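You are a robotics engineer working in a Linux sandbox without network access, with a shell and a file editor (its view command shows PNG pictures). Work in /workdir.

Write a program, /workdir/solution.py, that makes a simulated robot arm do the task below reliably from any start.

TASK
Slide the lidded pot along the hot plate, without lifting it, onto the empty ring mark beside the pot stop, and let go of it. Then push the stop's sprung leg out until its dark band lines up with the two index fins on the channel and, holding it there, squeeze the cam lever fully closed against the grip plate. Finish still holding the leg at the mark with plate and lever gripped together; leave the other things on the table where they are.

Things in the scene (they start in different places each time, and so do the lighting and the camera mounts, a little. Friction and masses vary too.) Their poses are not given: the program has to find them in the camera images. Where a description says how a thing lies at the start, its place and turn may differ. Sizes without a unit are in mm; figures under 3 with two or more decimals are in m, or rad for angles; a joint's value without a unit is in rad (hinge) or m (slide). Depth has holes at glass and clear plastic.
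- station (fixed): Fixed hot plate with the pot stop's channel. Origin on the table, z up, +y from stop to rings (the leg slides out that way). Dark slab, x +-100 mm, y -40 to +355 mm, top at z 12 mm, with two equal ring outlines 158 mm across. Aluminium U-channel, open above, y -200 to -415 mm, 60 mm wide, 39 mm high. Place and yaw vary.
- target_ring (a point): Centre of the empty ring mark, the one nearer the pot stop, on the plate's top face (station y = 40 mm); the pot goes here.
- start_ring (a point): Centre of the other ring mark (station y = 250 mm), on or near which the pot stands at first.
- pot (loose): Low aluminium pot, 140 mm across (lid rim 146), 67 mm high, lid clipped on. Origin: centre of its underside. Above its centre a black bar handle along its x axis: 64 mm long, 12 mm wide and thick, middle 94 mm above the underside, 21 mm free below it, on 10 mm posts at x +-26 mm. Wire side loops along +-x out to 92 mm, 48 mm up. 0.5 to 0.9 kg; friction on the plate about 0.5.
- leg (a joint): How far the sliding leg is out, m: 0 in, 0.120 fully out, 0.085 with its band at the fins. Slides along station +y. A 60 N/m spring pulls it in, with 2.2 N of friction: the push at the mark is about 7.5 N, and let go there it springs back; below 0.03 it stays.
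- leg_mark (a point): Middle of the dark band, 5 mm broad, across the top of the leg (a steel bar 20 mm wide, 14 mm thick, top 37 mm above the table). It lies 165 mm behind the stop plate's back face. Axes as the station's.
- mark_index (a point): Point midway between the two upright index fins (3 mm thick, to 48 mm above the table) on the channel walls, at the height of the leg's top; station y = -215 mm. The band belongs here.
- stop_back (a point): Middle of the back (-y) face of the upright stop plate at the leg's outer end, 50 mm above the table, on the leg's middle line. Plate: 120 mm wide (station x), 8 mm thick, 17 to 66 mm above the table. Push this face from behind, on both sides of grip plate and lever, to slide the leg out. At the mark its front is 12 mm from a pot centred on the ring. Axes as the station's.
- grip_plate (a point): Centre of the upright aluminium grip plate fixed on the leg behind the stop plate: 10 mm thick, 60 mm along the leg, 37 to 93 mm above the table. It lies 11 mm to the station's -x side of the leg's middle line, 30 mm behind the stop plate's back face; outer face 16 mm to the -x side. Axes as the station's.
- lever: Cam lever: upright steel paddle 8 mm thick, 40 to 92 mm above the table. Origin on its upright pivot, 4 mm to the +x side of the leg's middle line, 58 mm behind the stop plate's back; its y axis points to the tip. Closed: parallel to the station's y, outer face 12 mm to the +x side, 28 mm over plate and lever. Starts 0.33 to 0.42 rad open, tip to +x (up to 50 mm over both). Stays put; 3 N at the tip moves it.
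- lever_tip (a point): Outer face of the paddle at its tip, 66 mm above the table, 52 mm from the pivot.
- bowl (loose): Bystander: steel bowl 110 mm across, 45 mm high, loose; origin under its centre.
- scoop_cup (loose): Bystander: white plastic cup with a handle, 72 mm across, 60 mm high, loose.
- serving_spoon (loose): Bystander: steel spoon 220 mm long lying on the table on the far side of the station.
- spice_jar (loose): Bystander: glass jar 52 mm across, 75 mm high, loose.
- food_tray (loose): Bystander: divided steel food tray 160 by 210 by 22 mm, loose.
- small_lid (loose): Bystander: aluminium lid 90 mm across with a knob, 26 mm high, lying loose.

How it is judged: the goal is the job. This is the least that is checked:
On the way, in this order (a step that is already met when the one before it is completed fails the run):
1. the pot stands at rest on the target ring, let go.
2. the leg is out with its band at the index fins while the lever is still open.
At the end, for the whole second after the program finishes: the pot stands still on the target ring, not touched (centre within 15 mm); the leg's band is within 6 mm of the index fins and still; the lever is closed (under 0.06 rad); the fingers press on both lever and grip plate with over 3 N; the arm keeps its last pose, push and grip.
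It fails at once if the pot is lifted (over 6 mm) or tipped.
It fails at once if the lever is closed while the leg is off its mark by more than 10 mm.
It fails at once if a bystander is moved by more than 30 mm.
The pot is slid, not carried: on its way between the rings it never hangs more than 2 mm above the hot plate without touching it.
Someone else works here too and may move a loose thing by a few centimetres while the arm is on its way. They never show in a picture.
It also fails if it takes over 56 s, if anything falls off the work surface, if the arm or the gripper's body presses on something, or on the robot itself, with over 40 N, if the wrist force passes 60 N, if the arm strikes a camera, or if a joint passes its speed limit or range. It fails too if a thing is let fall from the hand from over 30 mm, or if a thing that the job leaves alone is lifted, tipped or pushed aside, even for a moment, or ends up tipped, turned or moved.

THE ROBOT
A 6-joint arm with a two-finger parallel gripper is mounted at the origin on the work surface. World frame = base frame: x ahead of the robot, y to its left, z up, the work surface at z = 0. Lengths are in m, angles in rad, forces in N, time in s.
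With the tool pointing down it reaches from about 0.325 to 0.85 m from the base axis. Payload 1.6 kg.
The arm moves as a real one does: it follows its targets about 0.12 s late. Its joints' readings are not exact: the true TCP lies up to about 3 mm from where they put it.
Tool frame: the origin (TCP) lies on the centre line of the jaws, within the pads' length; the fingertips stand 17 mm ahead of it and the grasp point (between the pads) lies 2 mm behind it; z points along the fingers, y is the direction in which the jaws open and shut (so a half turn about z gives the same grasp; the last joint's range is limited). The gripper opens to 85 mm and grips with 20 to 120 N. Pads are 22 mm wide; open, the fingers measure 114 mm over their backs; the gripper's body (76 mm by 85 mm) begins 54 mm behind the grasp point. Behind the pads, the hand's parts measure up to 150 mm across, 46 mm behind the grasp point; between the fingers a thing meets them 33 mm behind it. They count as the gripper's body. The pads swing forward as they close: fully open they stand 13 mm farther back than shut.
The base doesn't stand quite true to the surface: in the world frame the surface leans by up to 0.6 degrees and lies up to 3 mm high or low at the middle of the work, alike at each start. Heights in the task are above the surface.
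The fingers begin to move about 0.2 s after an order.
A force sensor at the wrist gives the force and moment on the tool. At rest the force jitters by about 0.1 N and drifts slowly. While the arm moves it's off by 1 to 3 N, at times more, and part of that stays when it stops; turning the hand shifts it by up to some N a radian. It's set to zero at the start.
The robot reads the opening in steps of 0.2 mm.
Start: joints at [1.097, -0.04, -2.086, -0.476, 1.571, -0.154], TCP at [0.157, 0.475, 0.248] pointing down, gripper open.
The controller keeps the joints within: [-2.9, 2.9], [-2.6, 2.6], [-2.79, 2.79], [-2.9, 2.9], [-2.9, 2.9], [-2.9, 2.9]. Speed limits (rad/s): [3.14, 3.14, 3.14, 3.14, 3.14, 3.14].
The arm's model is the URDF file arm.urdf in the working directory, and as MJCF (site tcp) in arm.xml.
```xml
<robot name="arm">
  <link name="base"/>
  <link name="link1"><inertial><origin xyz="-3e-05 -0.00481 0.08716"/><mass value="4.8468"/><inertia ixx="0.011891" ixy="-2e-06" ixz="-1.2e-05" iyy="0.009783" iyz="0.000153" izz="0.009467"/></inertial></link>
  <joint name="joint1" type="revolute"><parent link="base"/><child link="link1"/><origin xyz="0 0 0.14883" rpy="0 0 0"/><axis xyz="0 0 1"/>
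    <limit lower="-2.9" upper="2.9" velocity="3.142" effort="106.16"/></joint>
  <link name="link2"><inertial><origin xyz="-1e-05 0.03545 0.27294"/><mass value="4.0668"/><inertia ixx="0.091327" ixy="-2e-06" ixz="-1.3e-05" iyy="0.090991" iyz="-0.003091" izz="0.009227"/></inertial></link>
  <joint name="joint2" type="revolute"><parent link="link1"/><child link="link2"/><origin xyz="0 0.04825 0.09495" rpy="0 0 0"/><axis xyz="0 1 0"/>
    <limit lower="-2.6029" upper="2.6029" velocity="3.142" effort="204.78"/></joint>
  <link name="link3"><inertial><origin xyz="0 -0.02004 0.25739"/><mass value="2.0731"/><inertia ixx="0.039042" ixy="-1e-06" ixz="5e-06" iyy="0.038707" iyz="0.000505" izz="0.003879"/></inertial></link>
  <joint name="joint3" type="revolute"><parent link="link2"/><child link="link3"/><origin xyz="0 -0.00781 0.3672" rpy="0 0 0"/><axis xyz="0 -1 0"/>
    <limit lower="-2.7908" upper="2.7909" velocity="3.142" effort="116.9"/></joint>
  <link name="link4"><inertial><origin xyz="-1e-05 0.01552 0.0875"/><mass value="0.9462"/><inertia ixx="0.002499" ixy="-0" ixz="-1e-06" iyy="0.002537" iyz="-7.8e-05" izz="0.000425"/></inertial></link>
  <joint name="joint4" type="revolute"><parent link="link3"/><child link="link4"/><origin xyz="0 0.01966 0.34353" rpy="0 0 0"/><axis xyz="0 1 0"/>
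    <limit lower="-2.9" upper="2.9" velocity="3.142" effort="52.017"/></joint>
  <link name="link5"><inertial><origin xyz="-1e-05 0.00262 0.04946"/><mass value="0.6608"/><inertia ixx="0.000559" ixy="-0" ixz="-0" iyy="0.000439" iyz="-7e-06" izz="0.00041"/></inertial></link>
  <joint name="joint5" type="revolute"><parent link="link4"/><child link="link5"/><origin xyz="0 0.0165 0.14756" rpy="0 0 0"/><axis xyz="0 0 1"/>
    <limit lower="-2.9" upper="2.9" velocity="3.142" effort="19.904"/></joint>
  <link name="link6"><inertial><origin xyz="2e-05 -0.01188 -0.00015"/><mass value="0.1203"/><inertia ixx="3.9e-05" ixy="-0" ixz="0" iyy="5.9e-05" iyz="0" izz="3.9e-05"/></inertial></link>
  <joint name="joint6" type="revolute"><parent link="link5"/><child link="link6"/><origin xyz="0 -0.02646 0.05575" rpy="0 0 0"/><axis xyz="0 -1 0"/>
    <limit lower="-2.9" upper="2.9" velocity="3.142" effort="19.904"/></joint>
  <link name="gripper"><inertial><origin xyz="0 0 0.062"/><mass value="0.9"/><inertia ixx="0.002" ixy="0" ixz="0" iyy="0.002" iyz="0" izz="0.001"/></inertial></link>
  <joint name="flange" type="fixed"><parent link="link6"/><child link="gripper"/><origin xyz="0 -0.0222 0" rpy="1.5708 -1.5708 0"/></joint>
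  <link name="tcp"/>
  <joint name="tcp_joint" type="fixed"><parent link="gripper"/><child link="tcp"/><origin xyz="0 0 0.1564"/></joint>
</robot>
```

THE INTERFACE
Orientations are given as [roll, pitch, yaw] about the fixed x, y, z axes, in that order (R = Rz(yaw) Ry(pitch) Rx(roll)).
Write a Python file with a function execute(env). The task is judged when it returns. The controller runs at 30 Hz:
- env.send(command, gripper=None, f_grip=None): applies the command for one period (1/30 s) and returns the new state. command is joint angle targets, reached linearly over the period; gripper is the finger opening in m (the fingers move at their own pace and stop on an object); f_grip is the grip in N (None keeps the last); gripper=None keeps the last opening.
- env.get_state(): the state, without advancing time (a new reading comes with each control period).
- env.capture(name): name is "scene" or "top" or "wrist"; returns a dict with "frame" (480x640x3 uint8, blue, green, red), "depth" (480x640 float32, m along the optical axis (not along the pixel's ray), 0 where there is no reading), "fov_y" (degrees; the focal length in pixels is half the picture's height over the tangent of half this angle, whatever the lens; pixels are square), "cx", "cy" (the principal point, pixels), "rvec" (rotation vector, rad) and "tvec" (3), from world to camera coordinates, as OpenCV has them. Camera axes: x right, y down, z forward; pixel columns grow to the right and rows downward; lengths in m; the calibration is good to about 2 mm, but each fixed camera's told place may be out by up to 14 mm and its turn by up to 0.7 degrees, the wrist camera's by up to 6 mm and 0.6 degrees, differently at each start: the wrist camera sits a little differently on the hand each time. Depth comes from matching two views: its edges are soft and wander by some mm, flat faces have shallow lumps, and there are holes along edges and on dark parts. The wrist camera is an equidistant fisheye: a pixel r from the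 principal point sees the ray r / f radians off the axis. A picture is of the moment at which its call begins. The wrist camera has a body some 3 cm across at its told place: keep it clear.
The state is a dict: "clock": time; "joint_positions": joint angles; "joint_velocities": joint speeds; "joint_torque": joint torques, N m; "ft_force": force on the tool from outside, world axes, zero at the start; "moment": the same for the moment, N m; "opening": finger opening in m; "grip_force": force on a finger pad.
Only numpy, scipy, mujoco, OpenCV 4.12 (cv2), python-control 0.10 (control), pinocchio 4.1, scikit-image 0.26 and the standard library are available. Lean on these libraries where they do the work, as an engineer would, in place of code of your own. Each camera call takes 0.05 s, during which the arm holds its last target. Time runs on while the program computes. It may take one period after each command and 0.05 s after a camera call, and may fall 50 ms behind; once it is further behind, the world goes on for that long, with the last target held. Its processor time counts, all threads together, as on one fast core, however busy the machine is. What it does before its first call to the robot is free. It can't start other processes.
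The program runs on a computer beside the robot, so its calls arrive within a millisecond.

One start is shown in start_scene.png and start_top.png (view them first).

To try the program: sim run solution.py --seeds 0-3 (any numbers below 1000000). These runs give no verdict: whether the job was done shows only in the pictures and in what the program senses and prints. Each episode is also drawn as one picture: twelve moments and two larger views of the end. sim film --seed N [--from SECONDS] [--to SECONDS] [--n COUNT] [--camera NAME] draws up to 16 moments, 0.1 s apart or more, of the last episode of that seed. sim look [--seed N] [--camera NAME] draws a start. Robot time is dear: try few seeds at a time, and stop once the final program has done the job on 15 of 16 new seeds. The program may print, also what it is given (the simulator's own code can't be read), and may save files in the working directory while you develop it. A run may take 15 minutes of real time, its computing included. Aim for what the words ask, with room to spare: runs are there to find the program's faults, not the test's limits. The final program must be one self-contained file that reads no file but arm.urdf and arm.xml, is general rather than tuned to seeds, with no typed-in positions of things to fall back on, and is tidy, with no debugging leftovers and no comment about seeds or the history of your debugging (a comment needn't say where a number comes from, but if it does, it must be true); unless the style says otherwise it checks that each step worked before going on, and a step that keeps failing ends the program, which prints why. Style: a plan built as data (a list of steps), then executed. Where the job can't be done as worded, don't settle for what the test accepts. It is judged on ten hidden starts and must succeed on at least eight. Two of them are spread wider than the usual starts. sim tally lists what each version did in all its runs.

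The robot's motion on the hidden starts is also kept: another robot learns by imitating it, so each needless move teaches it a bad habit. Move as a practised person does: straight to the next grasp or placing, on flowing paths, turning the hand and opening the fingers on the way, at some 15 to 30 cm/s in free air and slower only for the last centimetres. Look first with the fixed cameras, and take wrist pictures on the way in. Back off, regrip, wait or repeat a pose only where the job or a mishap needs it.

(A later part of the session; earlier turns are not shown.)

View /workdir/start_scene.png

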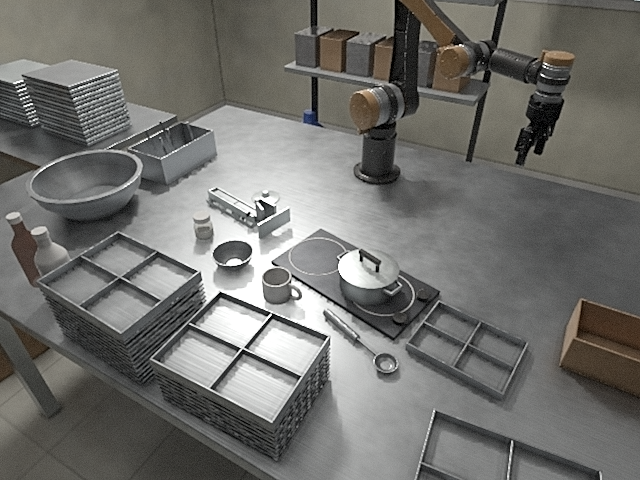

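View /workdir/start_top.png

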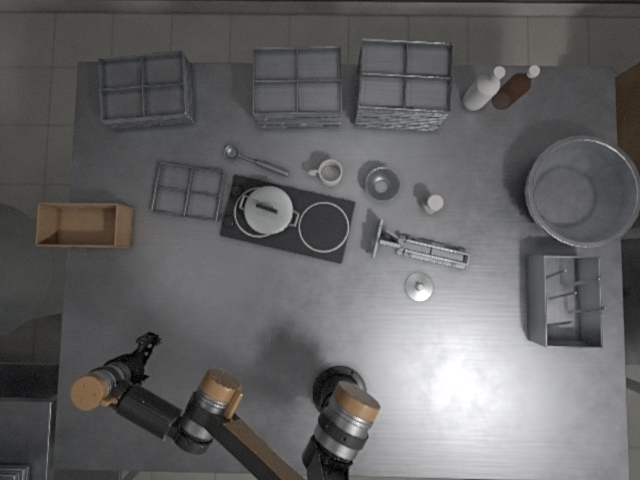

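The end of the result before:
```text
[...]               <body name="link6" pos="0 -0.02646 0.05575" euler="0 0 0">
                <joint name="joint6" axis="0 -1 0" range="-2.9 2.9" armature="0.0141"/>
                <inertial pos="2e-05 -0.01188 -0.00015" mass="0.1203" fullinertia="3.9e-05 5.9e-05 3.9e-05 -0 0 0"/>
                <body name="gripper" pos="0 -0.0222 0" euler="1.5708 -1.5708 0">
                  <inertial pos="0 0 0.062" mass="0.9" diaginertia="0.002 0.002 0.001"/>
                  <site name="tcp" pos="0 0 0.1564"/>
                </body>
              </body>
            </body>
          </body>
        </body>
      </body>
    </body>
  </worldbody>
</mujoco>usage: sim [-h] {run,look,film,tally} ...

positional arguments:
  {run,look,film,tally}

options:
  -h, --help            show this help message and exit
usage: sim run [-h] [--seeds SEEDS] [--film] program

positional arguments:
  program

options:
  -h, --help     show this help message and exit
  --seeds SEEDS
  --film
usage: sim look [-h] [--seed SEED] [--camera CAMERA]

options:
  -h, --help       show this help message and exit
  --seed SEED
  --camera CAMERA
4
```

```bash
cd /workdir; mkdir -p dev data; cat > dev/grab.py <<'E'
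import numpy as np, pickle, os, time
def execute(env):
    d={'state':env.get_state()}
    for n in ('top','scene','wrist'): d[n]=env.capture(n)
    d['top2']=env.capture('top')
    import hashlib
    h=hashlib.md5(d['top']['tvec'].tobytes() if hasattr(d['top']['tvec'],'tobytes') else str(d['top']['tvec']).encode()).hexdigest()[:6]
    pickle.dump(d,open(f'/workdir/data/start_{h}.pkl','wb'))
    print(h,d['state'])
    for n in ('top','scene','wrist'): print(n,{k:v for k,v in d[n].items() if k not in('frame','depth')})
E
sim run dev/grab.py --seeds 0-5; ls data pics; sim tally
```

```text
seed 0: ran (1.5 s)
  peaks (forces smoothed over 0.04 s; joint_speed as a share of its limit): {'wrist_N': 0.02, 'joint_speed': 0.0}
  printed:
    e3b4bb {'clock': 0.0, 'joint_positions': array([ 1.09603459, -0.03799307, -2.08634782, -0.47341309,  1.5690985 ,
           -0.15381788]), 'joint_velocities': array([ 0.00096879, -0.00053044, -0.00200942, -0.00092229, -0.00104177,
            0.00024163]), 'joint_torque': array([ 1.59927489e-01, -1.52504100e+01,  1.96625319e+01, -4.29764767e+00,
            1.02303789e-02,  4.08768494e-03]), 'ft_force': array([0., 0., 0.]), 'moment': array([-3.89479293e-05, -5.48009808e-04,  3.31496832e-04]), 'grip_force': 0.0, 'opening': 0.085428}
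    top {'fov_y': 64.7087854540546, 'cx': 322.3332308479265, 'cy': 233.0639136289988, 'rvec': array([ 2.15555885, -2.18353797,  0.1171142 ]), 'tvec': array([0.0426595 , 0.5195067 , 1.15852226])}
    scene {'fov_y': 55.511838472257345, 'cx': 320.9927806887626, 'cy': 236.09089121122332, 'rvec': array([ 1.23957486,  2.16104712, -1.03584691]), 'tvec': array([ 0.20020538, -0.22897122,  1.59064659])}
    wrist {'fov_y': 57.57785145118896, 'cx': 316.2543960705618, 'cy': 246.18056263572538, 'rvec': array([-2.79123765,  0.45006499,  0.06900857]), 'tvec': array([-0.00521328,  0.433974  ,  0.53387902])}
seed 1: ran (1.5 s)
  peaks (forces smoothed over 0.04 s; joint_speed as a share of its limit): {'wrist_N': 0.02, 'joint_speed': 0.0}
  printed:
    6a22ed {'clock': 0.0, 'joint_positions': array([ 1.09604297, -0.0379854 , -2.0863595 , -0.47342143,  1.56910087,
           -0.15379573]), 'joint_velocities': array([-0.00029961,  0.00036369, -0.00173889, -0.00023524,  0.00248779,
            0.00184206]), 'joint_torque': array([ 1.62138428e-01, -1.52637795e+01,  1.96675781e+01, -4.29613356e+00,
            2.14968320e-02,  9.50388084e-03]), 'ft_force': array([0., 0., 0.]), 'moment': array([0.00635175, 0.00423425, 0.00239341]), 'grip_force': 0.0, 'opening': 0.085428}
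    top {'fov_y': 64.7087854540546, 'cx': 322.3332308479265, 'cy': 233.0639136289988, 'rvec': array([ 2.13806641, -2.18153995,  0.1177619 ]), 'tvec': array([0.07004026, 0.50484362, 1.17019648])}
    scene {'fov_y': 55.511838472257345, 'cx': 320.9927806887626, 'cy': 236.09089121122332, 'rvec': array([ 1.26174846,  2.13323282, -1.0388264 ]), 'tvec': array([ 0.18959941, -0.25083439,  1.56508728])}
    wrist {'fov_y': 57.57785145118896, 'cx': 316.2543960705618, 'cy': 246.18056263572538, 'rvec': array([-2.79123765,  0.45006499,  0.06900857]), 'tvec': array([-0.00521146,  0.43397433,  0.53387848])}
seed 2: ran (1.5 s)
  peaks (forces smoothed over 0.04 s; joint_speed as a share of its limit): {'wrist_N': 0.02, 'joint_speed': 0.0}
  printed:
    629243 {'clock': 0.0, 'joint_positions': array([ 1.09605425, -0.03798511, -2.08635411, -0.47341387,  1.56909175,
           -0.15378901]), 'joint_velocities': array([-0.00052835, -0.0007815 ,  0.00099381,  0.00050288,  0.00159903,
           -0.00110708]), 'joint_torque': array([ 1.59964116e-01, -1.52727667e+01,  1.96621335e+01, -4.29785092e+00,
            1.11555058e-02, -7.33472776e-03]), 'ft_force': array([0., 0., 0.]), 'moment': array([-9.75064967e-05,  9.22769820e-04,  6.95854679e-04]), 'grip_force': 0.0, 'opening': 0.085428}
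    top {'fov_y': 64.7087854540546, 'cx': 322.3332308479265, 'cy': 233.0639136289988, 'rvec': array([ 2.1906615 , -2.15911985,  0.15047581]), 'tvec': array([0.03070506, 0.52510102, 1.18459517])}
    scene {'fov_y': 55.511838472257345, 'cx': 320.9927806887626, 'cy': 236.09089121122332, 'rvec': array([ 1.25908148,  2.15819848, -1.06577227]), 'tvec': array([ 0.21822046, -0.25216275,  1.59181647])}
    wrist {'fov_y': 57.57785145118896, 'cx': 316.2543960705618, 'cy': 246.18056263572538, 'rvec': array([-2.79123765,  0.45006499,  0.06900857]), 'tvec': array([-0.00521032,  0.43397418,  0.53387821])}
seed 3: ran (1.5 s)
  peaks (forces smoothed over 0.04 s; joint_speed as a share of its limit): {'wrist_N': 0.02, 'joint_speed': 0.0}
  printed:
    a55e51 {'clock': 0.0, 'joint_positions': array([ 1.09604612, -0.03798662, -2.08636248, -0.47341482,  1.56911214,
           -0.15380014]), 'joint_velocities': array([-8.30412605e-04,  9.56801846e-04,  2.81386521e-05,  8.68000180e-04,
            1.25275517e-04, -6.76338977e-04]), 'joint_torque': array([ 1.51430791e-01, -1.52878660e+01,  1.96598366e+01, -4.28641254e+00,
            1.59666703e-02, -1.45263548e-03]), 'ft_force': array([0., 0., 0.]), 'moment': array([-0.00500038,  0.0007832 ,  0.00381191]), 'grip_force': 0.0, 'opening': 0.085428}
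    top {'fov_y': 64.7087854540546, 'cx': 322.3332308479265, 'cy': 233.0639136289988, 'rvec': array([ 2.20505112, -2.15356133,  0.08318637]), 'tvec': array([0.04465335, 0.49731827, 1.19859098])}
    scene {'fov_y': 55.511838472257345, 'cx': 320.9927806887626, 'cy': 236.09089121122332, 'rvec': array([ 1.25831648,  2.15733801, -1.05960527]), 'tvec': array([ 0.22475099, -0.24988272,  1.58923069])}
    wrist {'fov_y': 57.57785145118896, 'cx': 316.2543960705618, 'cy': 246.18056263572538, 'rvec': array([-2.79123765,  0.45006499,  0.06900857]), 'tvec': array([-0.0052125 ,  0.43397457,  0.53387872])}
seed 4: ran (1.5 s)
  peaks (forces smoothed over 0.04 s; joint_speed as a share of its limit): {'wrist_N': 0.02, 'joint_speed': 0.0}
  printed:
    c1f275 {'clock': 0.0, 'joint_positions': array([ 1.09604494, -0.03798504, -2.08635648, -0.4734081 ,  1.56910262,
           -0.15380071]), 'joint_velocities': array([-0.00014889,  0.0004747 , -0.00069431, -0.00097764, -0.00035895,
            0.00067794]), 'joint_torque': array([ 1.58186051e-01, -1.52806773e+01,  1.96597909e+01, -4.29380776e+00,
            2.03750933e-03, -5.56976394e-03]), 'ft_force': array([0., 0., 0.]), 'moment': array([ 0.00088703, -0.00165904,  0.00776348]), 'grip_force': 0.0, 'opening': 0.085428}
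    top {'fov_y': 64.7087854540546, 'cx': 322.3332308479265, 'cy': 233.0639136289988, 'rvec': array([ 2.1607209 , -2.14775622,  0.1106124 ]), 'tvec': array([0.0551033 , 0.51215578, 1.1680284 ])}
    scene {'fov_y': 55.511838472257345, 'cx': 320.9927806887626, 'cy': 236.09089121122332, 'rvec': array([ 1.25798807,  2.12658586, -1.07174865]), 'tvec': array([ 0.17996535, -0.21369478,  1.60804555])}
    wrist {'fov_y': 57.57785145118896, 'cx': 316.2543960705618, 'cy': 246.18056263572538, 'rvec': array([-2.79123765,  0.45006499,  0.06900857]), 'tvec': array([-0.00521102,  0.43397426,  0.53387838])}
seed 5: ran (1.5 s)
  peaks (forces smoothed over 0.04 s; joint_speed as a share of its limit): {'wrist_N': 0.02, 'joint_speed': 0.0}
  printed:
    3aa279 {'clock': 0.0, 'joint_positions': array([ 1.09604675, -0.03799393, -2.08635866, -0.47342759,  1.56910421,
           -0.15381124]), 'joint_velocities': array([ 0.00054998,  0.00197614, -0.00106682, -0.001796  ,  0.00105293,
            0.00021279]), 'joint_torque': array([ 1.59194537e-01, -1.52993636e+01,  1.96495789e+01, -4.28910855e+00,
           -6.98920418e-04,  4.75612098e-03]), 'ft_force': array([0., 0., 0.]), 'moment': array([-0.0074715 , -0.00262781, -0.00063742]), 'grip_force': 0.0, 'opening': 0.085428}
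    top {'fov_y': 64.7087854540546, 'cx': 322.3332308479265, 'cy': 233.0639136289988, 'rvec': array([ 2.15598028, -2.20122161,  0.13221814]), 'tvec': array([0.04942596, 0.50281289, 1.16679117])}
    scene {'fov_y': 55.511838472257345, 'cx': 320.9927806887626, 'cy': 236.09089121122332, 'rvec': array([ 1.20955188,  2.16809377, -1.05604936]), 'tvec': array([ 0.24033972, -0.21944109,  1.58384375])}
    wrist {'fov_y': 57.57785145118896, 'cx': 316.2543960705618, 'cy': 246.18056263572538, 'rvec': array([-2.79123765,  0.45006499,  0.06900857]), 'tvec': array([-0.00521154,  0.43397409,  0.53387854])}
6 run
data:
start_3aa279.pkl
start_629243.pkl
start_6a22ed.pkl
start_a55e51.pkl
start_c1f275.pkl
start_e3b4bb.pkl

pics:
version 1, dev/grab.py: 6 runs, on seeds 0-5; peak wrist force 0 N, highest fall 0 mm, largest shift of a thing to be left alone 0 mm
The program as it stands hasn't run.
```

```bash
cd /workdir; cat > dev/v.py <<'E'
import numpy as np, pickle, glob, cv2, mujoco
np.set_printoptions(precision=4,suppress=True)
def cloud(c,fish=False):
    f=240/np.tan(np.radians(c['fov_y'])/2)
    v,u=np.mgrid[:480,:640]; x=(u-c['cx'])/f; y=(v-c['cy'])/f
    if fish:
        r=np.hypot(x,y)+1e-9; x=x*np.tan(r)/r; y=y*np.tan(r)/r
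    d=c['depth']; P=np.stack([x*d,y*d,d],-1)
    R=cv2.Rodrigues(c['rvec'])[0]
    return (P-c['tvec'])@R
def hm(c,fish=False,hi=.11):
    z=cloud(c,fish)[...,2]
    im=cv2.applyColorMap(np.clip((z+.01)/(hi+.01)*255,0,255).astype(np.uint8),cv2.COLORMAP_TURBO); im[c['depth']==0]=0
    return im
if __name__=='__main__':
    rows=[]
    for h in 'e3b4bb 6a22ed 629243 a55e51 c1f275 3aa279'.split():
        d=pickle.load(open(f'data/start_{h}.pkl','rb'))
        c=d['top']
        rows.append(cv2.resize(np.hstack([c['frame'][130:320,160:520],hm(c)[130:320,160:520]]),None,fx=2,fy=2))
    cv2.imwrite('pics/a.png',np.vstack(rows[:3]));cv2.imwrite('pics/b.png',np.vstack(rows[3:]))
    cv2.imwrite('pics/c.png',np.vstack([np.hstack([d[n]['frame'],hm(d[n],n=='wrist')]) for n in('scene','wrist')]))
    m=mujoco.MjModel.from_xml_path('arm.xml');D=mujoco.MjData(m);D.qpos[:]=d['state']['joint_positions'];mujoco.mj_forward(m,D)
    p=D.site_xpos[0];R=D.site_xmat[0].reshape(3,3);print(p,R)
    for n in('top','scene','wrist'):
        c=d[n];Rc=cv2.Rodrigues(c['rvec'])[0];pc=-Rc.T@c['tvec'];print(n,pc)
    print(R.T@(pc-p),R.T@Rc.T)
E
python3 dev/v.py
```

View /workdir/pics/a.png

View /workdir/pics/b.png

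View /workdir/pics/c.png

```text
[0.1578 0.4739 0.2469] [[ 0.3155  0.9489 -0.0004]
 [ 0.9489 -0.3155 -0.0045]
 [-0.0044  0.001  -1.    ]]
top [0.3834 0.0639 1.2106]
scene [1.314  0.5097 0.7924]
wrist [0.186  0.5482 0.3719]
[ 0.0788  0.0034 -0.1253] [[ 0.0015 -0.9515 -0.3078]
 [ 1.      0.0011  0.0015]
 [-0.0011 -0.3078  0.9515]]
```

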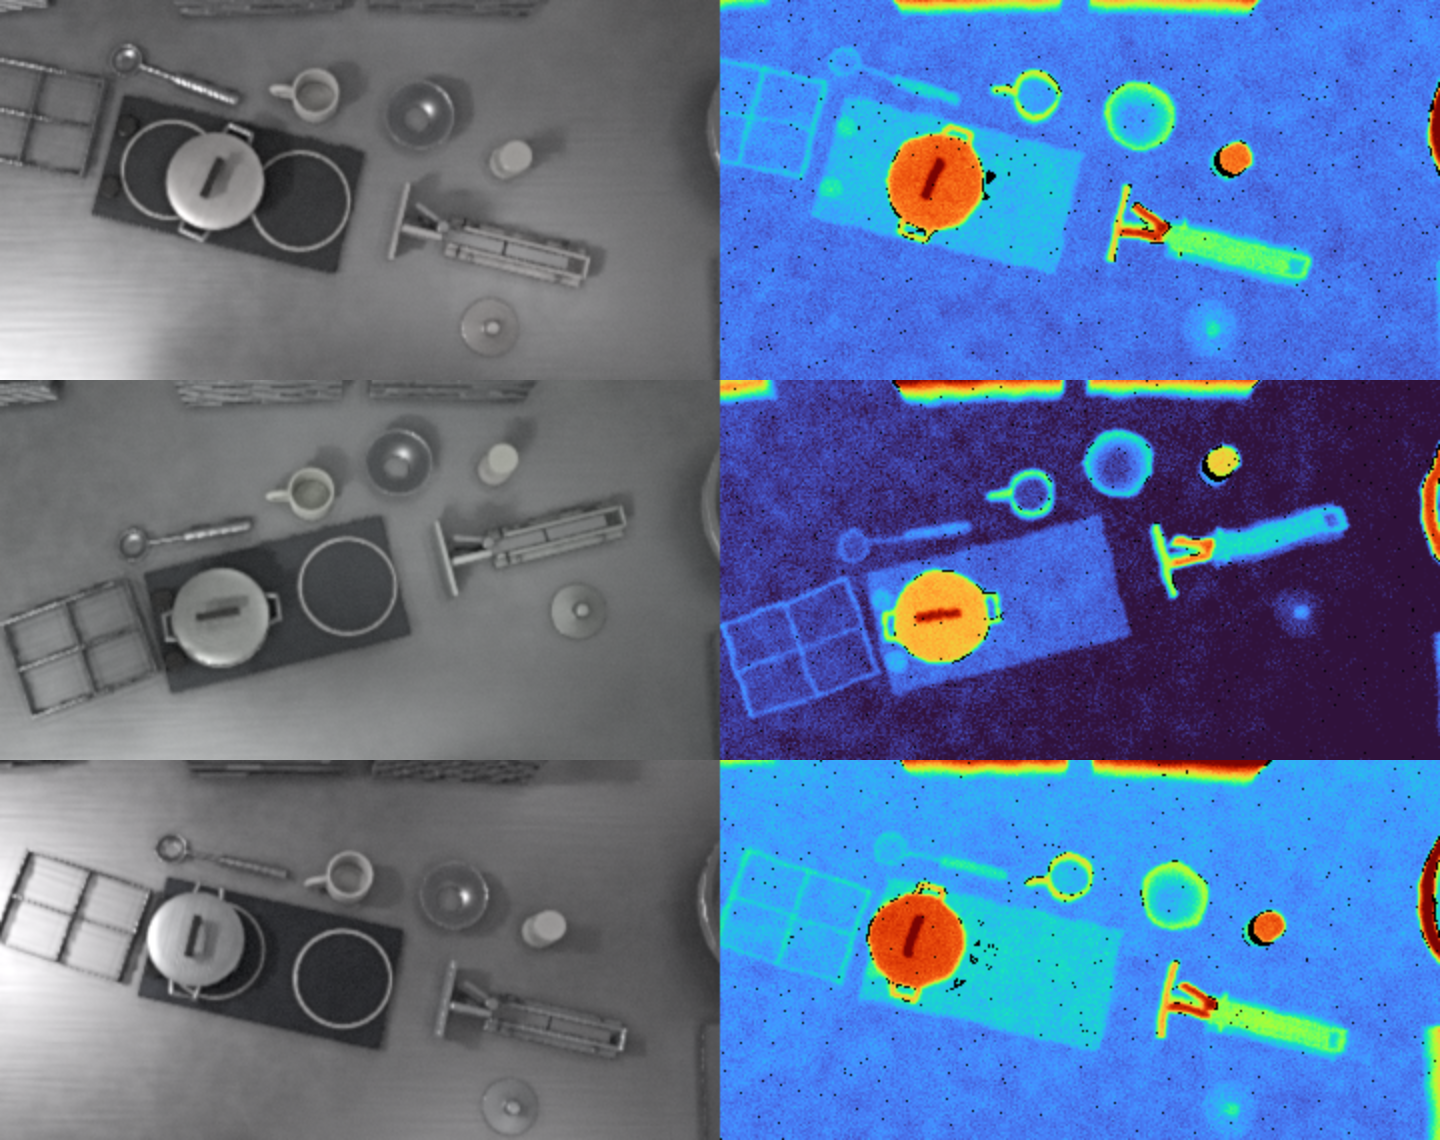

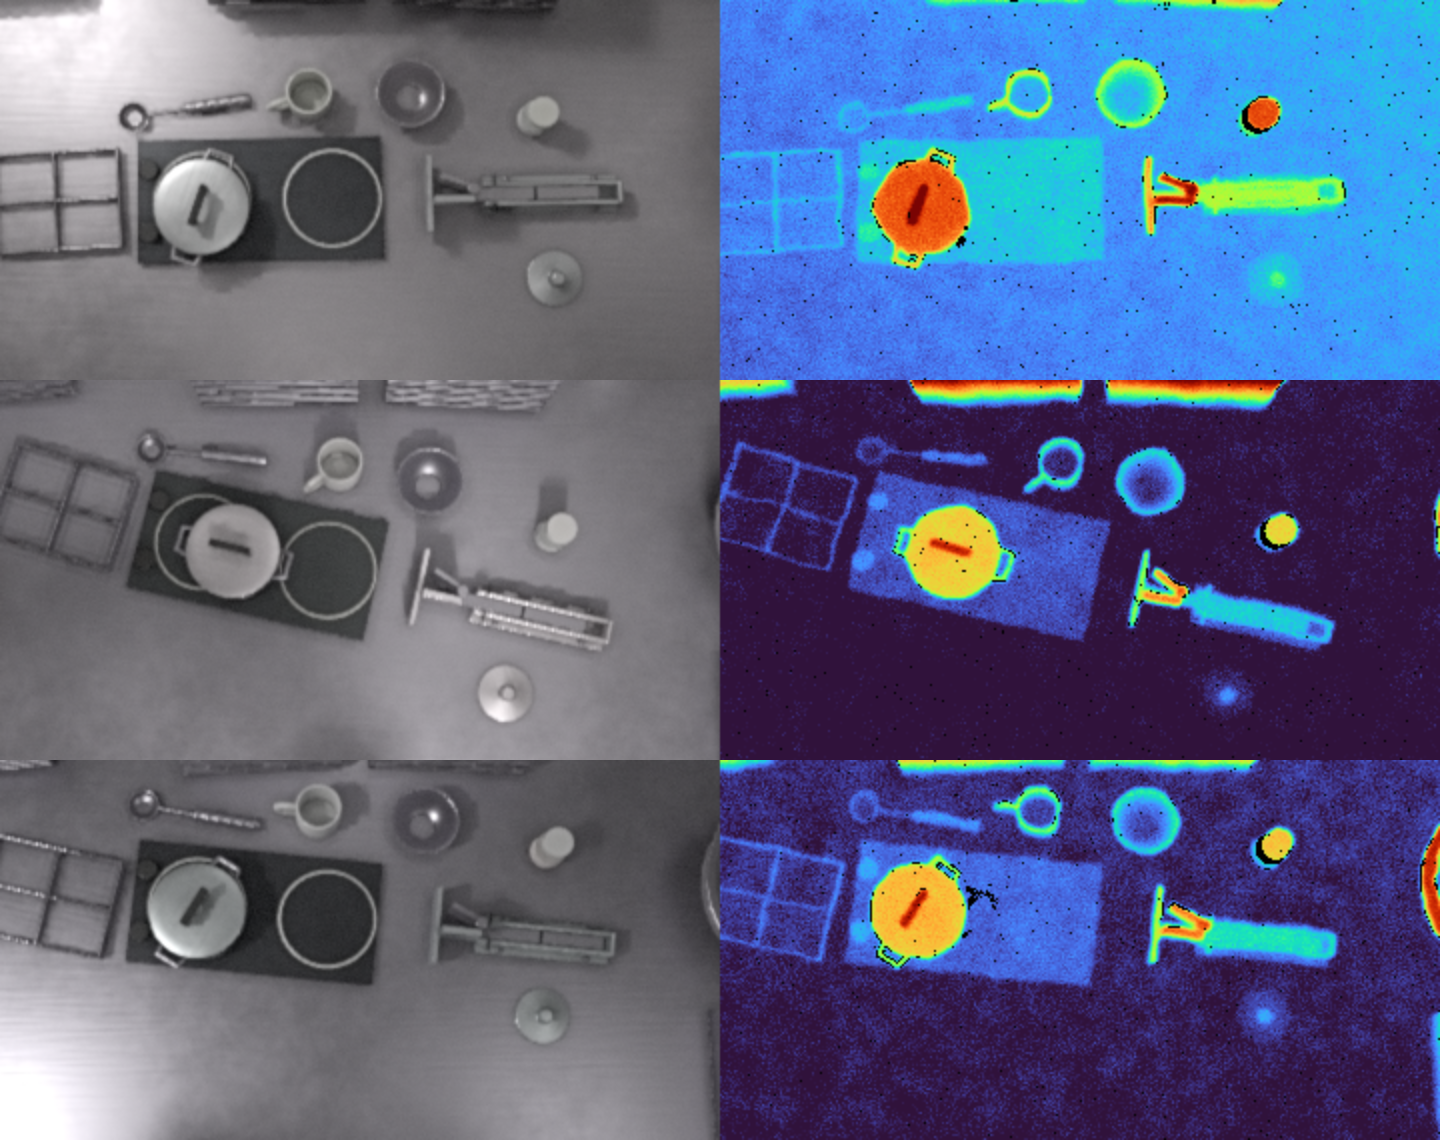

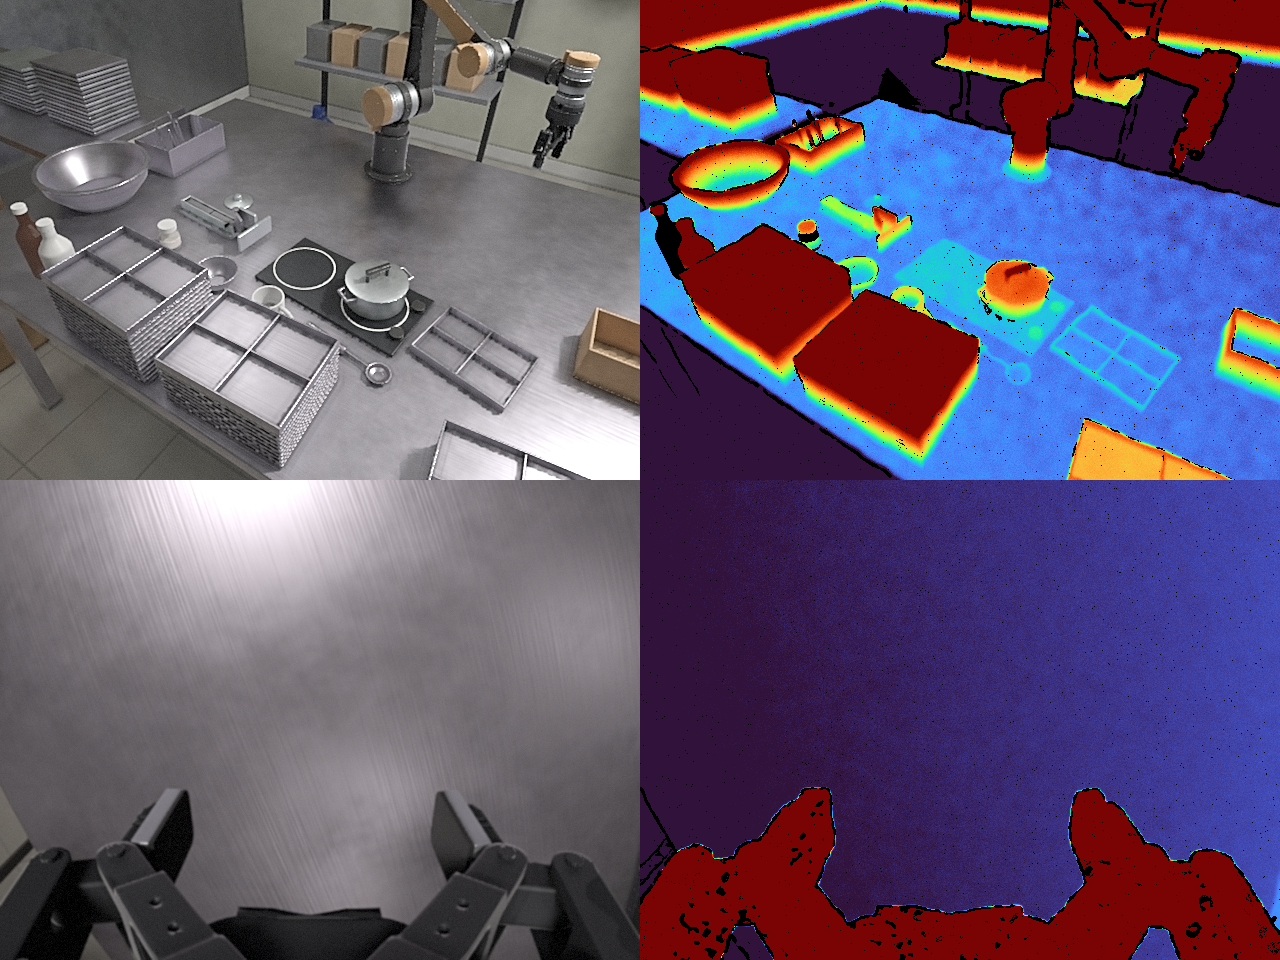

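```bash
cd /workdir; cat > dev/f.py <<'E'
from v import *
import matplotlib
E
python3 dev/f.py; cat > dev/f.py <<'E'
from v import *
m=mujoco.MjModel.from_xml_path('arm.xml');D=mujoco.MjData(m)
rows=[]
for h in 'e3b4bb 6a22ed 629243 a55e51 c1f275 3aa279'.split():
    d=pickle.load(open(f'data/start_{h}.pkl','rb'));c=d['wrist']
    D.qpos[:]=d['state']['joint_positions'];mujoco.mj_forward(m,D)
    p=D.site_xpos[0];R=D.site_xmat[0].reshape(3,3)
    W=cloud(c,True);T=(W-p)@R*1000
    ok=(c['depth']>0)&(c['depth']<.2)
    P=T[ok];col=c['frame'][ok]
    def plot(a,b,sel):
        im=np.full((300,300,3),255,np.uint8)
        for k in range(0,300,50): im[k]=200;im[:,k]=200
        im[150]=(0,0,255);im[:,150]=(0,0,255)
        u=(a*5+150).astype(int);v=(150-b*5).astype(int);s=sel&(u>=0)&(u<300)&(v>=0)&(v<300)
        im[v[s],u[s]]=0;return im
    L=P[:,1]<0;top=P[:,2]>-20
    rows.append(np.hstack([cv2.resize(c['frame'][285:385,120:220],(300,300)),plot(P[:,0],P[:,2],L),plot(P[:,1]+42.7,P[:,2],L),plot(P[:,1]+42.7,P[:,0],L&top),plot(P[:,1]-42.7,P[:,0],~L&top)]))
    for n in('wrist','top','scene'):
        Q=cloud(d[n],n=='wrist')[d[n]['depth']>.25][::7];Q=Q[(abs(Q[:,2])<.04)&(Q[:,0]>0)&(Q[:,0]<.9)&(abs(Q[:,1])<.7)]
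        A=np.c_[Q[:,:2]-(p[:2] if n=='wrist' else [.55,0]),np.ones(len(Q))];s=np.ones(len(Q),bool)
        for t in(.02,.01,.005,.003,.003): k=np.linalg.lstsq(A[s],Q[s,2],rcond=None)[0];s=abs(A@k-Q[:,2])<t
        print(n,np.degrees(k[:2]),round(k[2]*1000,1),round((A@k-Q[:,2])[s].std()*1000,2),end=' | ')
    print()
cv2.imwrite('pics/a.png',np.vstack(rows))
E
python3 dev/f.py
```

View /workdir/pics/a.png

```text
wrist [ 0.4533 -0.06  ] -3.6 0.8 | top [0.356  0.0223] 7.8 1.59 | scene [0.1323 0.4368] 7.0 1.52 | 
wrist [ 0.9762 -0.2093] -3.5 1.04 | top [0.3442 0.498 ] -7.7 1.59 | scene [0.6743 0.2649] -9.0 1.47 | 
wrist [ 1.2232 -0.1864] -3.4 0.8 | top [0.8002 0.0365] 12.5 1.6 | scene [0.5794 0.534 ] -12.1 1.5 | 
wrist [ 0.7685 -0.1488] -0.1 0.91 | top [ 0.4179 -0.5402] 12.5 1.58 | scene [ 0.7488 -0.3061] -6.5 1.5 | 
wrist [ 0.777  -0.2345] -7.5 0.8 | top [ 0.3285 -0.0351] -11.7 1.61 | scene [ 0.2836 -0.0331] 9.3 1.52 | 
wrist [ 1.0196 -0.112 ] -6.6 0.81 | top [ 0.5129 -0.0583] -7.2 1.59 | scene [ 0.3104 -0.3398] 10.6 1.5 |
```

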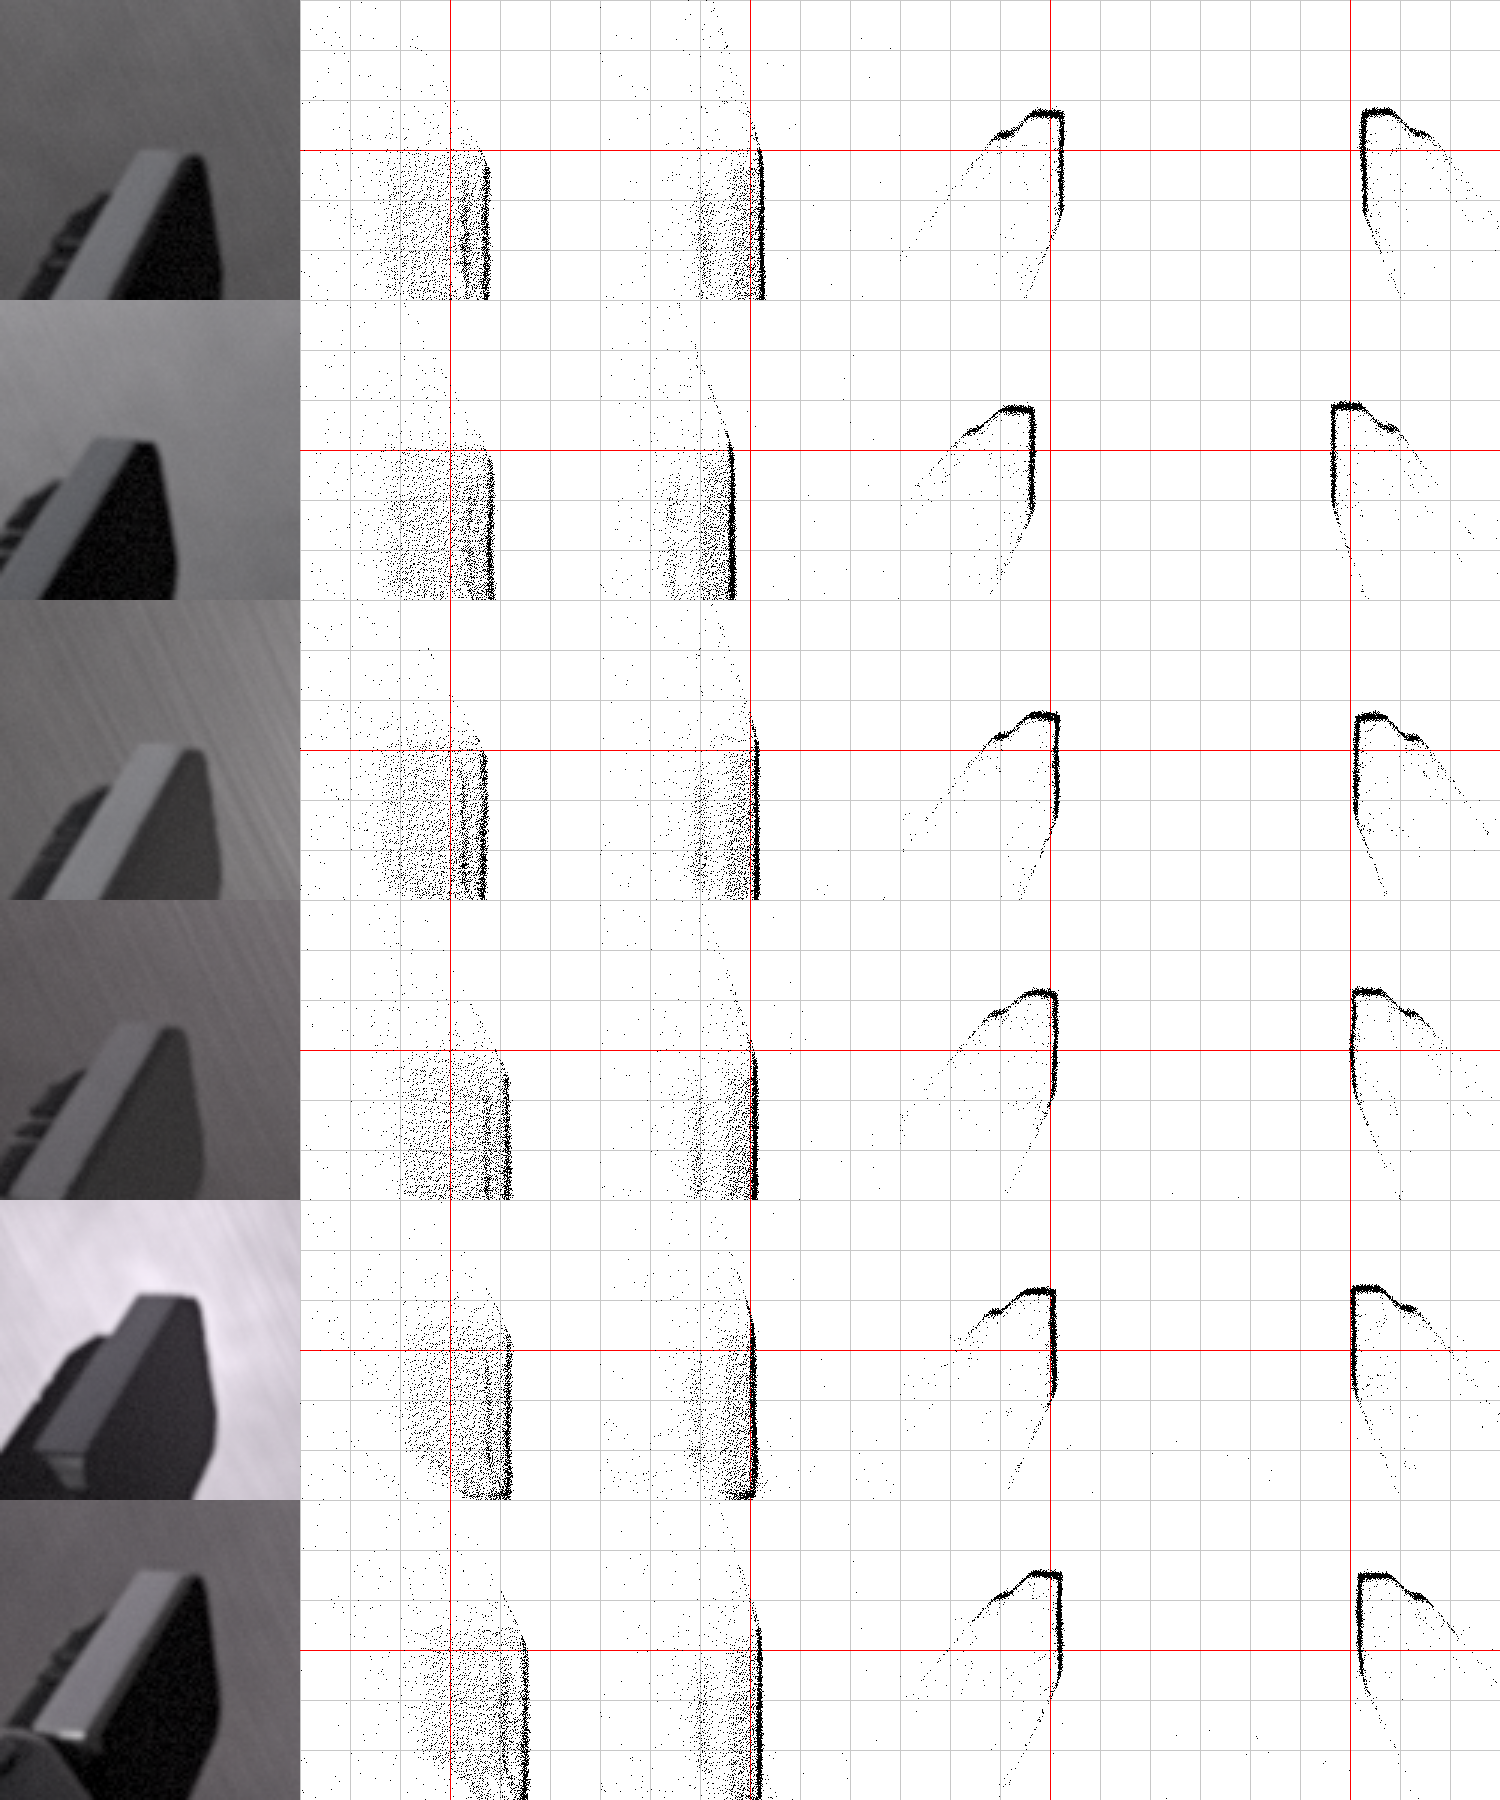

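```bash
cd /workdir; cat > dev/p1.py <<'E'
"""Slide the pot onto the empty ring, push the stop's leg to its mark and close the cam lever.

The job is the list PLAN at the end of this file; execute() works through it.
A hand pose is [x, y, z, yaw] with the fingers pointing down. Units: m, rad, N, s.
"""
from collections import Counter, namedtuple
from functools import lru_cache

import cv2
import mujoco
import numpy as np
from scipy.interpolate import BSpline
from scipy.ndimage import gaussian_filter1d
from scipy.optimize import least_squares
from scipy.spatial.transform import Rotation
from skimage.feature import peak_local_max

cv2.setNumThreads(1)

DT = 1 / 30

# Station, in its own frame.
SLAB_HALF_WIDTH, SLAB_Y, SLAB_TOP = 0.100, (-0.040, 0.355), 0.012
TARGET_RING, START_RING = np.array([0, 0.040]), np.array([0, 0.250])
RING_RADIUS = 0.077                 # to the middle of the line
CHANNEL_HALF_WIDTH, CHANNEL_Y, CHANNEL_TOP = 0.030, (-0.415, -0.200), 0.039
FINS_Y = -0.215
STOP_AT_MARK = FINS_Y + 0.165       # y of the stop plate's back face with the band at the fins
STOP_AT_REST = STOP_AT_MARK - 0.085
STOP_TOP, STOP_THICKNESS, GRIP_PLATE_TOP = 0.066, 0.008, 0.093
CLAMP_X, CLAMP_WIDTH = -0.002, 0.028    # grip plate and closed lever together

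# Pot; heights above the table as it stands on the slab.
LID_RADIUS, LID_TOP, HANDLE_TOP = 0.073, 0.079, 0.112
HANDLE_LENGTH, HANDLE_WIDTH = 0.064, 0.012
LOOPS_CLEAR = np.radians(22)        # turned further from station x, a side loop nears the stop

# Hand.
PAD_HALF_WIDTH, OPEN_TIP_AHEAD = 0.011, 0.004


class StepFailed(Exception):
    """A step did not work. `resume` overrides the step that the plan goes back to."""

    def __init__(self, why, resume=None):
        super().__init__(why)
        self.resume = resume


# ---------------------------------------------------------------- geometry

def rot2(angle):
    c, s = np.cos(angle), np.sin(angle)
    return np.array([[c, -s], [s, c]])


def nearest_turn(angle, reference, period):
    """The angle plus the multiple of `period` that brings it nearest to `reference`."""
    return angle + period * np.round((reference - angle) / period)


def smoothstep(u):
    u = np.clip(u, 0, 1)
    return u * u * (3 - 2 * u)


def between(values, low, high):
    return (values > low) & (values < high)


class Frame(namedtuple("Frame", "origin yaw")):
    """A place and a turn on the table."""

    def world(self, local):
        return np.asarray(local) @ rot2(self.yaw).T + self.origin

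    def local(self, world):
        return (np.asarray(world) - self.origin) @ rot2(self.yaw)


# ---------------------------------------------------------------- vision

@lru_cache(maxsize=None)
def pixel_rays(fov_y, cx, cy, fisheye):
    """The ray of each pixel in camera axes, scaled to unit depth."""
    focal = 240 / np.tan(np.radians(fov_y) / 2)
    rows, columns = np.mgrid[:480, :640]
    x, y = (columns - cx) / focal, (rows - cy) / focal
    off_axis = np.hypot(x, y) + 1e-9
    scale = np.tan(off_axis) / off_axis if fisheye else 1
    return np.dstack([x * scale, y * scale, np.ones_like(x)]).astype(np.float32)


class View:
    """A picture as world points; after level(), with their heights above the table."""

    def __init__(self, shot, fisheye=False, stride=1, shift=0):
        rays = pixel_rays(shot["fov_y"], shot["cx"], shot["cy"], fisheye)[::stride, ::stride]
        rotation = cv2.Rodrigues(np.asarray(shot["rvec"], float))[0]
        self.eye = (shift - rotation.T @ shot["tvec"]).astype(np.float32)
        self.rays = cv2.transform(np.ascontiguousarray(rays), rotation.T)
        depth = shot["depth"][::stride, ::stride]
        self.depth = np.where(depth > 0, depth, np.float32("nan"))
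        self.points = self.eye + self.rays * self.depth[..., None]
        self.xy = self.points[..., :2]
        self.grey = cv2.cvtColor(shot["frame"], cv2.COLOR_BGR2GRAY)[::stride, ::stride]

    def level(self, station=None):
        """Fit the table's plane; where the station is known, its slab helps."""
        p = self.points[::5, ::5].reshape(-1, 3).astype(float)
        p = p[(np.abs(p[:, 2]) < 0.04) & (np.hypot(p[:, 0], p[:, 1]) < 0.95)]
        if station is not None:
            x, y = station.local(p[:, :2]).T
            outside = np.max([np.abs(x) - SLAB_HALF_WIDTH, SLAB_Y[0] - y, y - SLAB_Y[1]], axis=0)
            p[outside < 0, 2] -= SLAB_TOP
            p = p[np.abs(outside) > 0.02]
        if len(p) < 100:
            raise StepFailed("the table is not in the picture")
        design = np.c_[p[:, :2], np.ones(len(p))]
        self.plane = np.array([0, 0, np.median(p[:, 2])])
        for band in (0.012, 0.007, 0.004, 0.003):
            on = np.abs(design @ self.plane - p[:, 2]) < band
            self.plane = np.linalg.lstsq(design[on], p[on, 2], rcond=None)[0]
        self.up = np.array([-self.plane[0], -self.plane[1], 1], np.float32)
        self.height = self.points @ self.up - np.float32(self.plane[2])
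        return self

    def table_z(self, xy):
        return self.plane @ [*xy, 1]

    def at_height(self, mask, height):
        """Where the rays of the masked pixels meet a level `height` above the table."""
        rays = self.rays[mask]
        reach = (height + self.plane[2] - self.eye @ self.up) / (rays @ self.up)
        return (self.eye[:2] + rays[:, :2] * reach[:, None]).astype(float)


def densest(values, width=0.001):
    """The value around which most of `values` gather: the place of a flat face."""
    ordered = np.sort(values)
    ends = np.searchsorted(ordered, ordered + 2 * width)
    first = np.argmax(ends - np.arange(len(ordered)))
    return float(np.median(ordered[first:ends[first]]))


def wrist_camera_error(view, tcp, rotation, opening):
    """How far the open pads appear from where they are, in tool axes."""
    x, y, z = np.moveaxis((view.points - tcp) @ rotation, -1, 0)
    eye, rays = (view.eye - tcp) @ rotation, view.rays @ rotation
    errors = []
    for side in (-1, 1):
        pad = (np.abs(x) < 0.02) & (np.abs(side * y - opening / 2) < 0.014) & between(z, -0.022, -0.006)
        if pad.sum() < 100:
            raise StepFailed("the wrist camera does not see the fingers")
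        inner_face = densest(y[pad], 0.0005)
        edge_face = densest(x[pad & between(side * (y - inner_face), 0.001, 0.005)], 0.0005)
        # Follow the pad's edge face to the fingertip, where the depth falls away.
        reach = (edge_face - eye[0]) / np.minimum(rays[..., 0], -1e-3)
        across, along = eye[1] + reach * rays[..., 1], eye[2] + reach * rays[..., 2]
        strip = between(side * (across - inner_face), 0.0015, 0.005) & between(along, -0.015, 0.02)
        beyond = view.depth - reach
        on_pad, past = along[strip & (beyond < 0.06)], along[strip & (beyond > 0.06)]
        tip = (np.percentile(on_pad, 98) + np.percentile(past, 2)) / 2
        errors.append([edge_face - PAD_HALF_WIDTH, inner_face - side * opening / 2, tip - OPEN_TIP_AHEAD])
    return np.mean(errors, axis=0)


def ring_points(view, line_pixels):
    """Points of thin bright lines on the slab."""
    ground = cv2.morphologyEx(cv2.blur(view.grey, (3, 3)), cv2.MORPH_OPEN,
                              np.ones((line_pixels, line_pixels), np.uint8))
    line = (view.grey > 1.35 * ground + 12) & (np.abs(view.height - SLAB_TOP) < 0.005)
    return view.at_height(line, SLAB_TOP)


def fit_circle(points, centre, radius, bands):
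    """Fit a circle's centre to the points in ever narrower bands. Also gives the arc seen."""
    for band in bands:
        near = points[np.abs(np.linalg.norm(points - centre, axis=1) - radius) < band]
        if len(near) < 20:
            return centre, 0.0
        near = near[::1 + len(near) // 400]
        centre = least_squares(lambda c: np.linalg.norm(near - c, axis=1) - radius, centre,
                               loss="cauchy", f_scale=0.003, max_nfev=10).x
    sectors = np.histogram(np.arctan2(*(near - centre).T), 36, (-np.pi, np.pi))[0]
    return centre, np.radians(10) * np.count_nonzero(sectors > 1)


def find_station(view):
    """The station in a fixed camera's picture: a ring with slab and channel in line with it."""
    cell, corner, size = 0.005, np.array([-0.2, -1.0]), np.array([260, 400])

    def cells(xy):
        index = np.clip(((xy - corner) / cell).astype(int), 0, size - 1)
        return index[..., 0], index[..., 1]

    def occupancy(xy):
        grid = np.zeros(size, np.float32)
        grid[cells(xy)] = 1
        return grid

    def surface(top, half_width, y_range):
        grid = occupancy(view.xy[np.abs(view.height - top) < 0.006])
        samples = np.meshgrid(np.linspace(-0.8, 0.8, 5) * half_width, np.linspace(*y_range, 14)[1:-1])
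        return cv2.morphologyEx(grid, cv2.MORPH_CLOSE, np.ones((3, 3))), np.reshape(samples, (2, -1)).T

    def around(ring, yaw):
        return Frame(ring - rot2(yaw) @ TARGET_RING, yaw)

    def match(station):
        return np.prod([grid[cells(station.world(samples))].mean() for grid, samples in surfaces])

    surfaces = [surface(SLAB_TOP, SLAB_HALF_WIDTH, SLAB_Y),
                surface(CHANNEL_TOP - 0.003, CHANNEL_HALF_WIDTH, CHANNEL_Y)]
    lines = ring_points(view, 7)
    outline = np.abs(np.hypot(*np.mgrid[-18:19, -18:19]) - RING_RADIUS / cell) < 0.8
    votes = cv2.filter2D(occupancy(lines), -1, outline.astype(np.float32))
    rings = corner + cell * (peak_local_max(votes, min_distance=8, num_peaks=3) + 0.5)
    station = max((around(ring, yaw) for ring in rings for yaw in np.radians(np.arange(-180, 180, 2))),
                  key=match, default=None)
    if station is None or match(station) < 0.2:
        return None
    ring, arc = fit_circle(lines, station.world(TARGET_RING), RING_RADIUS, (0.01, 0.005))
    x, y = station.local(view.xy[between(view.height, 0.025, 0.045)]).T
    channel = (np.abs(x) < 0.045) & between(y, *CHANNEL_Y)
    axis = ring - station.world([x[channel].mean(), y[channel].mean()])
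    return around(ring, np.arctan2(-axis[0], axis[1])) if arc > 2 else None


def find_pot(view, near, radius):
    """The pot's frame from its bar handle, sought within `radius` of `near`; None if not seen whole."""
    high = between(view.height, HANDLE_TOP - 0.014, HANDLE_TOP + 0.012)
    high[high] = np.linalg.norm(view.xy[high] - near, axis=1) < radius
    count, labels = cv2.connectedComponents(cv2.dilate(high.astype(np.uint8), np.ones((5, 5))))
    lid = view.xy[np.abs(view.height - LID_TOP) < 0.008]
    for label in range(1, count):
        bar = view.xy[high & (labels == label)].astype(float)
        if len(bar) < 25:
            continue
        direction = np.linalg.eigh(np.cov(bar.T))[1][:, 1]
        frame = Frame(bar.mean(axis=0), np.arctan2(direction[1], direction[0]))
        low, top = np.percentile(frame.local(bar), [2, 98], axis=0)
        length, width = top - low
        centre = frame.world((low + top) / 2)
        on_lid = np.count_nonzero(np.linalg.norm(lid - centre, axis=1) < LID_RADIUS) > 2 * len(bar)
        if on_lid and abs(length - HANDLE_LENGTH) < 0.012 and width < 2 * HANDLE_WIDTH:
            return Frame(centre, frame.yaw)
    return None
E
cat > dev/t1.py <<'E'
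from v import *
from p1 import *
import time
m=mujoco.MjModel.from_xml_path('arm.xml');D=mujoco.MjData(m)
for h in 'e3b4bb 6a22ed 629243 a55e51 c1f275 3aa279'.split():
    d=pickle.load(open(f'data/start_{h}.pkl','rb'));c=d['wrist']
    D.qpos[:]=d['state']['joint_positions'];mujoco.mj_forward(m,D)
    p=D.site_xpos[0];R=D.site_xmat[0].reshape(3,3)
    t=time.time();v=View(c,True);e=wrist_camera_error(v,p,R,.0854);print(h,e*1000,time.time()-t)
    # rgb tip
    eye,rays=(v.eye-p)@R,v.rays@R
    reach=(e[0]+.011-eye[0])/np.minimum(rays[...,0],-1e-3);ac=eye[1]+reach*rays[...,1]-e[1];al=eye[2]+reach*rays[...,2]-e[2]
    s=between(abs(ac),.0445,.048);print('  ',[int(v.grey[s&between(al,k/1000-.0003,k/1000+.0003)].mean()) for k in range(0,9)])
    for n in('top','top2','scene'):
        t=time.time();v=View(d[n]).level();s=find_station(v)
        if s is None: print(n,None);continue
        pot=find_pot(v,s.world([0,.16]),.25)
        print('  ',n,s.origin,round(np.degrees(s.yaw),2),pot and (s.local(pot.origin),round(np.degrees(pot.yaw-s.yaw)%180,1)),round(time.time()-t,3))
E
python3 dev/t1.py
```

```text
e3b4bb [-3.5767  2.6044 -4.4419] 0.13869118690490723
   [107, 107, 105, 101, 98, 99, 105, 99, 106]
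   top [0.5216 0.0374] -14.64 (array([-0.0093,  0.1666]), np.float64(170.4)) 0.151
   top2 [0.5216 0.0375] -14.64 (array([-0.0095,  0.1671]), np.float64(171.4)) 0.099
   scene [0.5016 0.0359] -13.17 (array([-0.0036,  0.1643]), np.float64(170.0)) 0.093
6a22ed [-2.5965 -3.4169 -3.9818] 0.05742335319519043
   [93, 92, 93, 96, 112, 119, 119, 119, 122]
   top [ 0.5189 -0.0144] 12.61 (array([-0.0058,  0.2419]), np.float64(83.5)) 0.075
   top2 [ 0.5189 -0.0145] 12.7 (array([-0.0055,  0.242 ]), np.float64(82.4)) 0.071
   scene [ 0.5368 -0.0325] 14.12 (array([-0.0042,  0.2419]), np.float64(84.0)) 0.075
629243 [-4.2908  1.2941 -2.9451] 0.05122208595275879
   [129, 128, 128, 128, 126, 121, 120, 119, 120]
   top [ 0.499  -0.0286] -11.94 (array([0.0032, 0.2742]), np.float64(175.4)) 0.075
   top2 [ 0.4992 -0.0287] -11.89 (array([0.0029, 0.2737]), np.float64(0.4)) 0.071
   scene [ 0.4832 -0.0208] -10.5 (array([0.0086, 0.2702]), np.float64(0.0)) 0.078
a55e51 [ 0.5523  0.8399 -6.349 ] 0.03778266906738281
   [104, 104, 104, 104, 106, 111, 110, 109, 114]
   top [0.5119 0.0062] 2.08 (array([-0.0156,  0.2408]), np.float64(160.4)) 0.075
   top2 [0.512 0.006] 2.08 (array([-0.017 ,  0.2432]), np.float64(158.5)) 0.072
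   scene [0.5128 0.0134] 3.57 (array([-0.0102,  0.2414]), np.float64(160.7)) 0.075
c1f275 [0.9194 0.7673 1.0887] 0.036374807357788086
   [83, 81, 96, 135, 159, 207, 128, 165, 173]
   top [0.5344 0.0159] -12.64 (array([-0.0115,  0.1878]), np.float64(86.4)) 0.071
   top2 [0.5344 0.016 ] -12.69 (array([-0.0133,  0.19  ]), np.float64(86.4)) 0.074
   scene [0.5365 0.0109] -10.77 (array([-0.0117,  0.1899]), np.float64(86.7)) 0.104
3aa279 [ 3.9968  1.9733 -0.7382] 0.05487513542175293
   [121, 120, 119, 122, 117, 108, 97, 110, 116]
   top [ 0.5788 -0.0054] -7.2 (array([-0.0215,  0.2399]), np.float64(153.5)) 0.125
   top2 [ 0.5789 -0.0053] -7.13 (array([-0.0184,  0.2389]), np.float64(157.2)) 0.103
   scene [ 0.5882 -0.011 ] -4.57 (array([-0.0118,  0.2361]), np.float64(155.4)) 0.119
```

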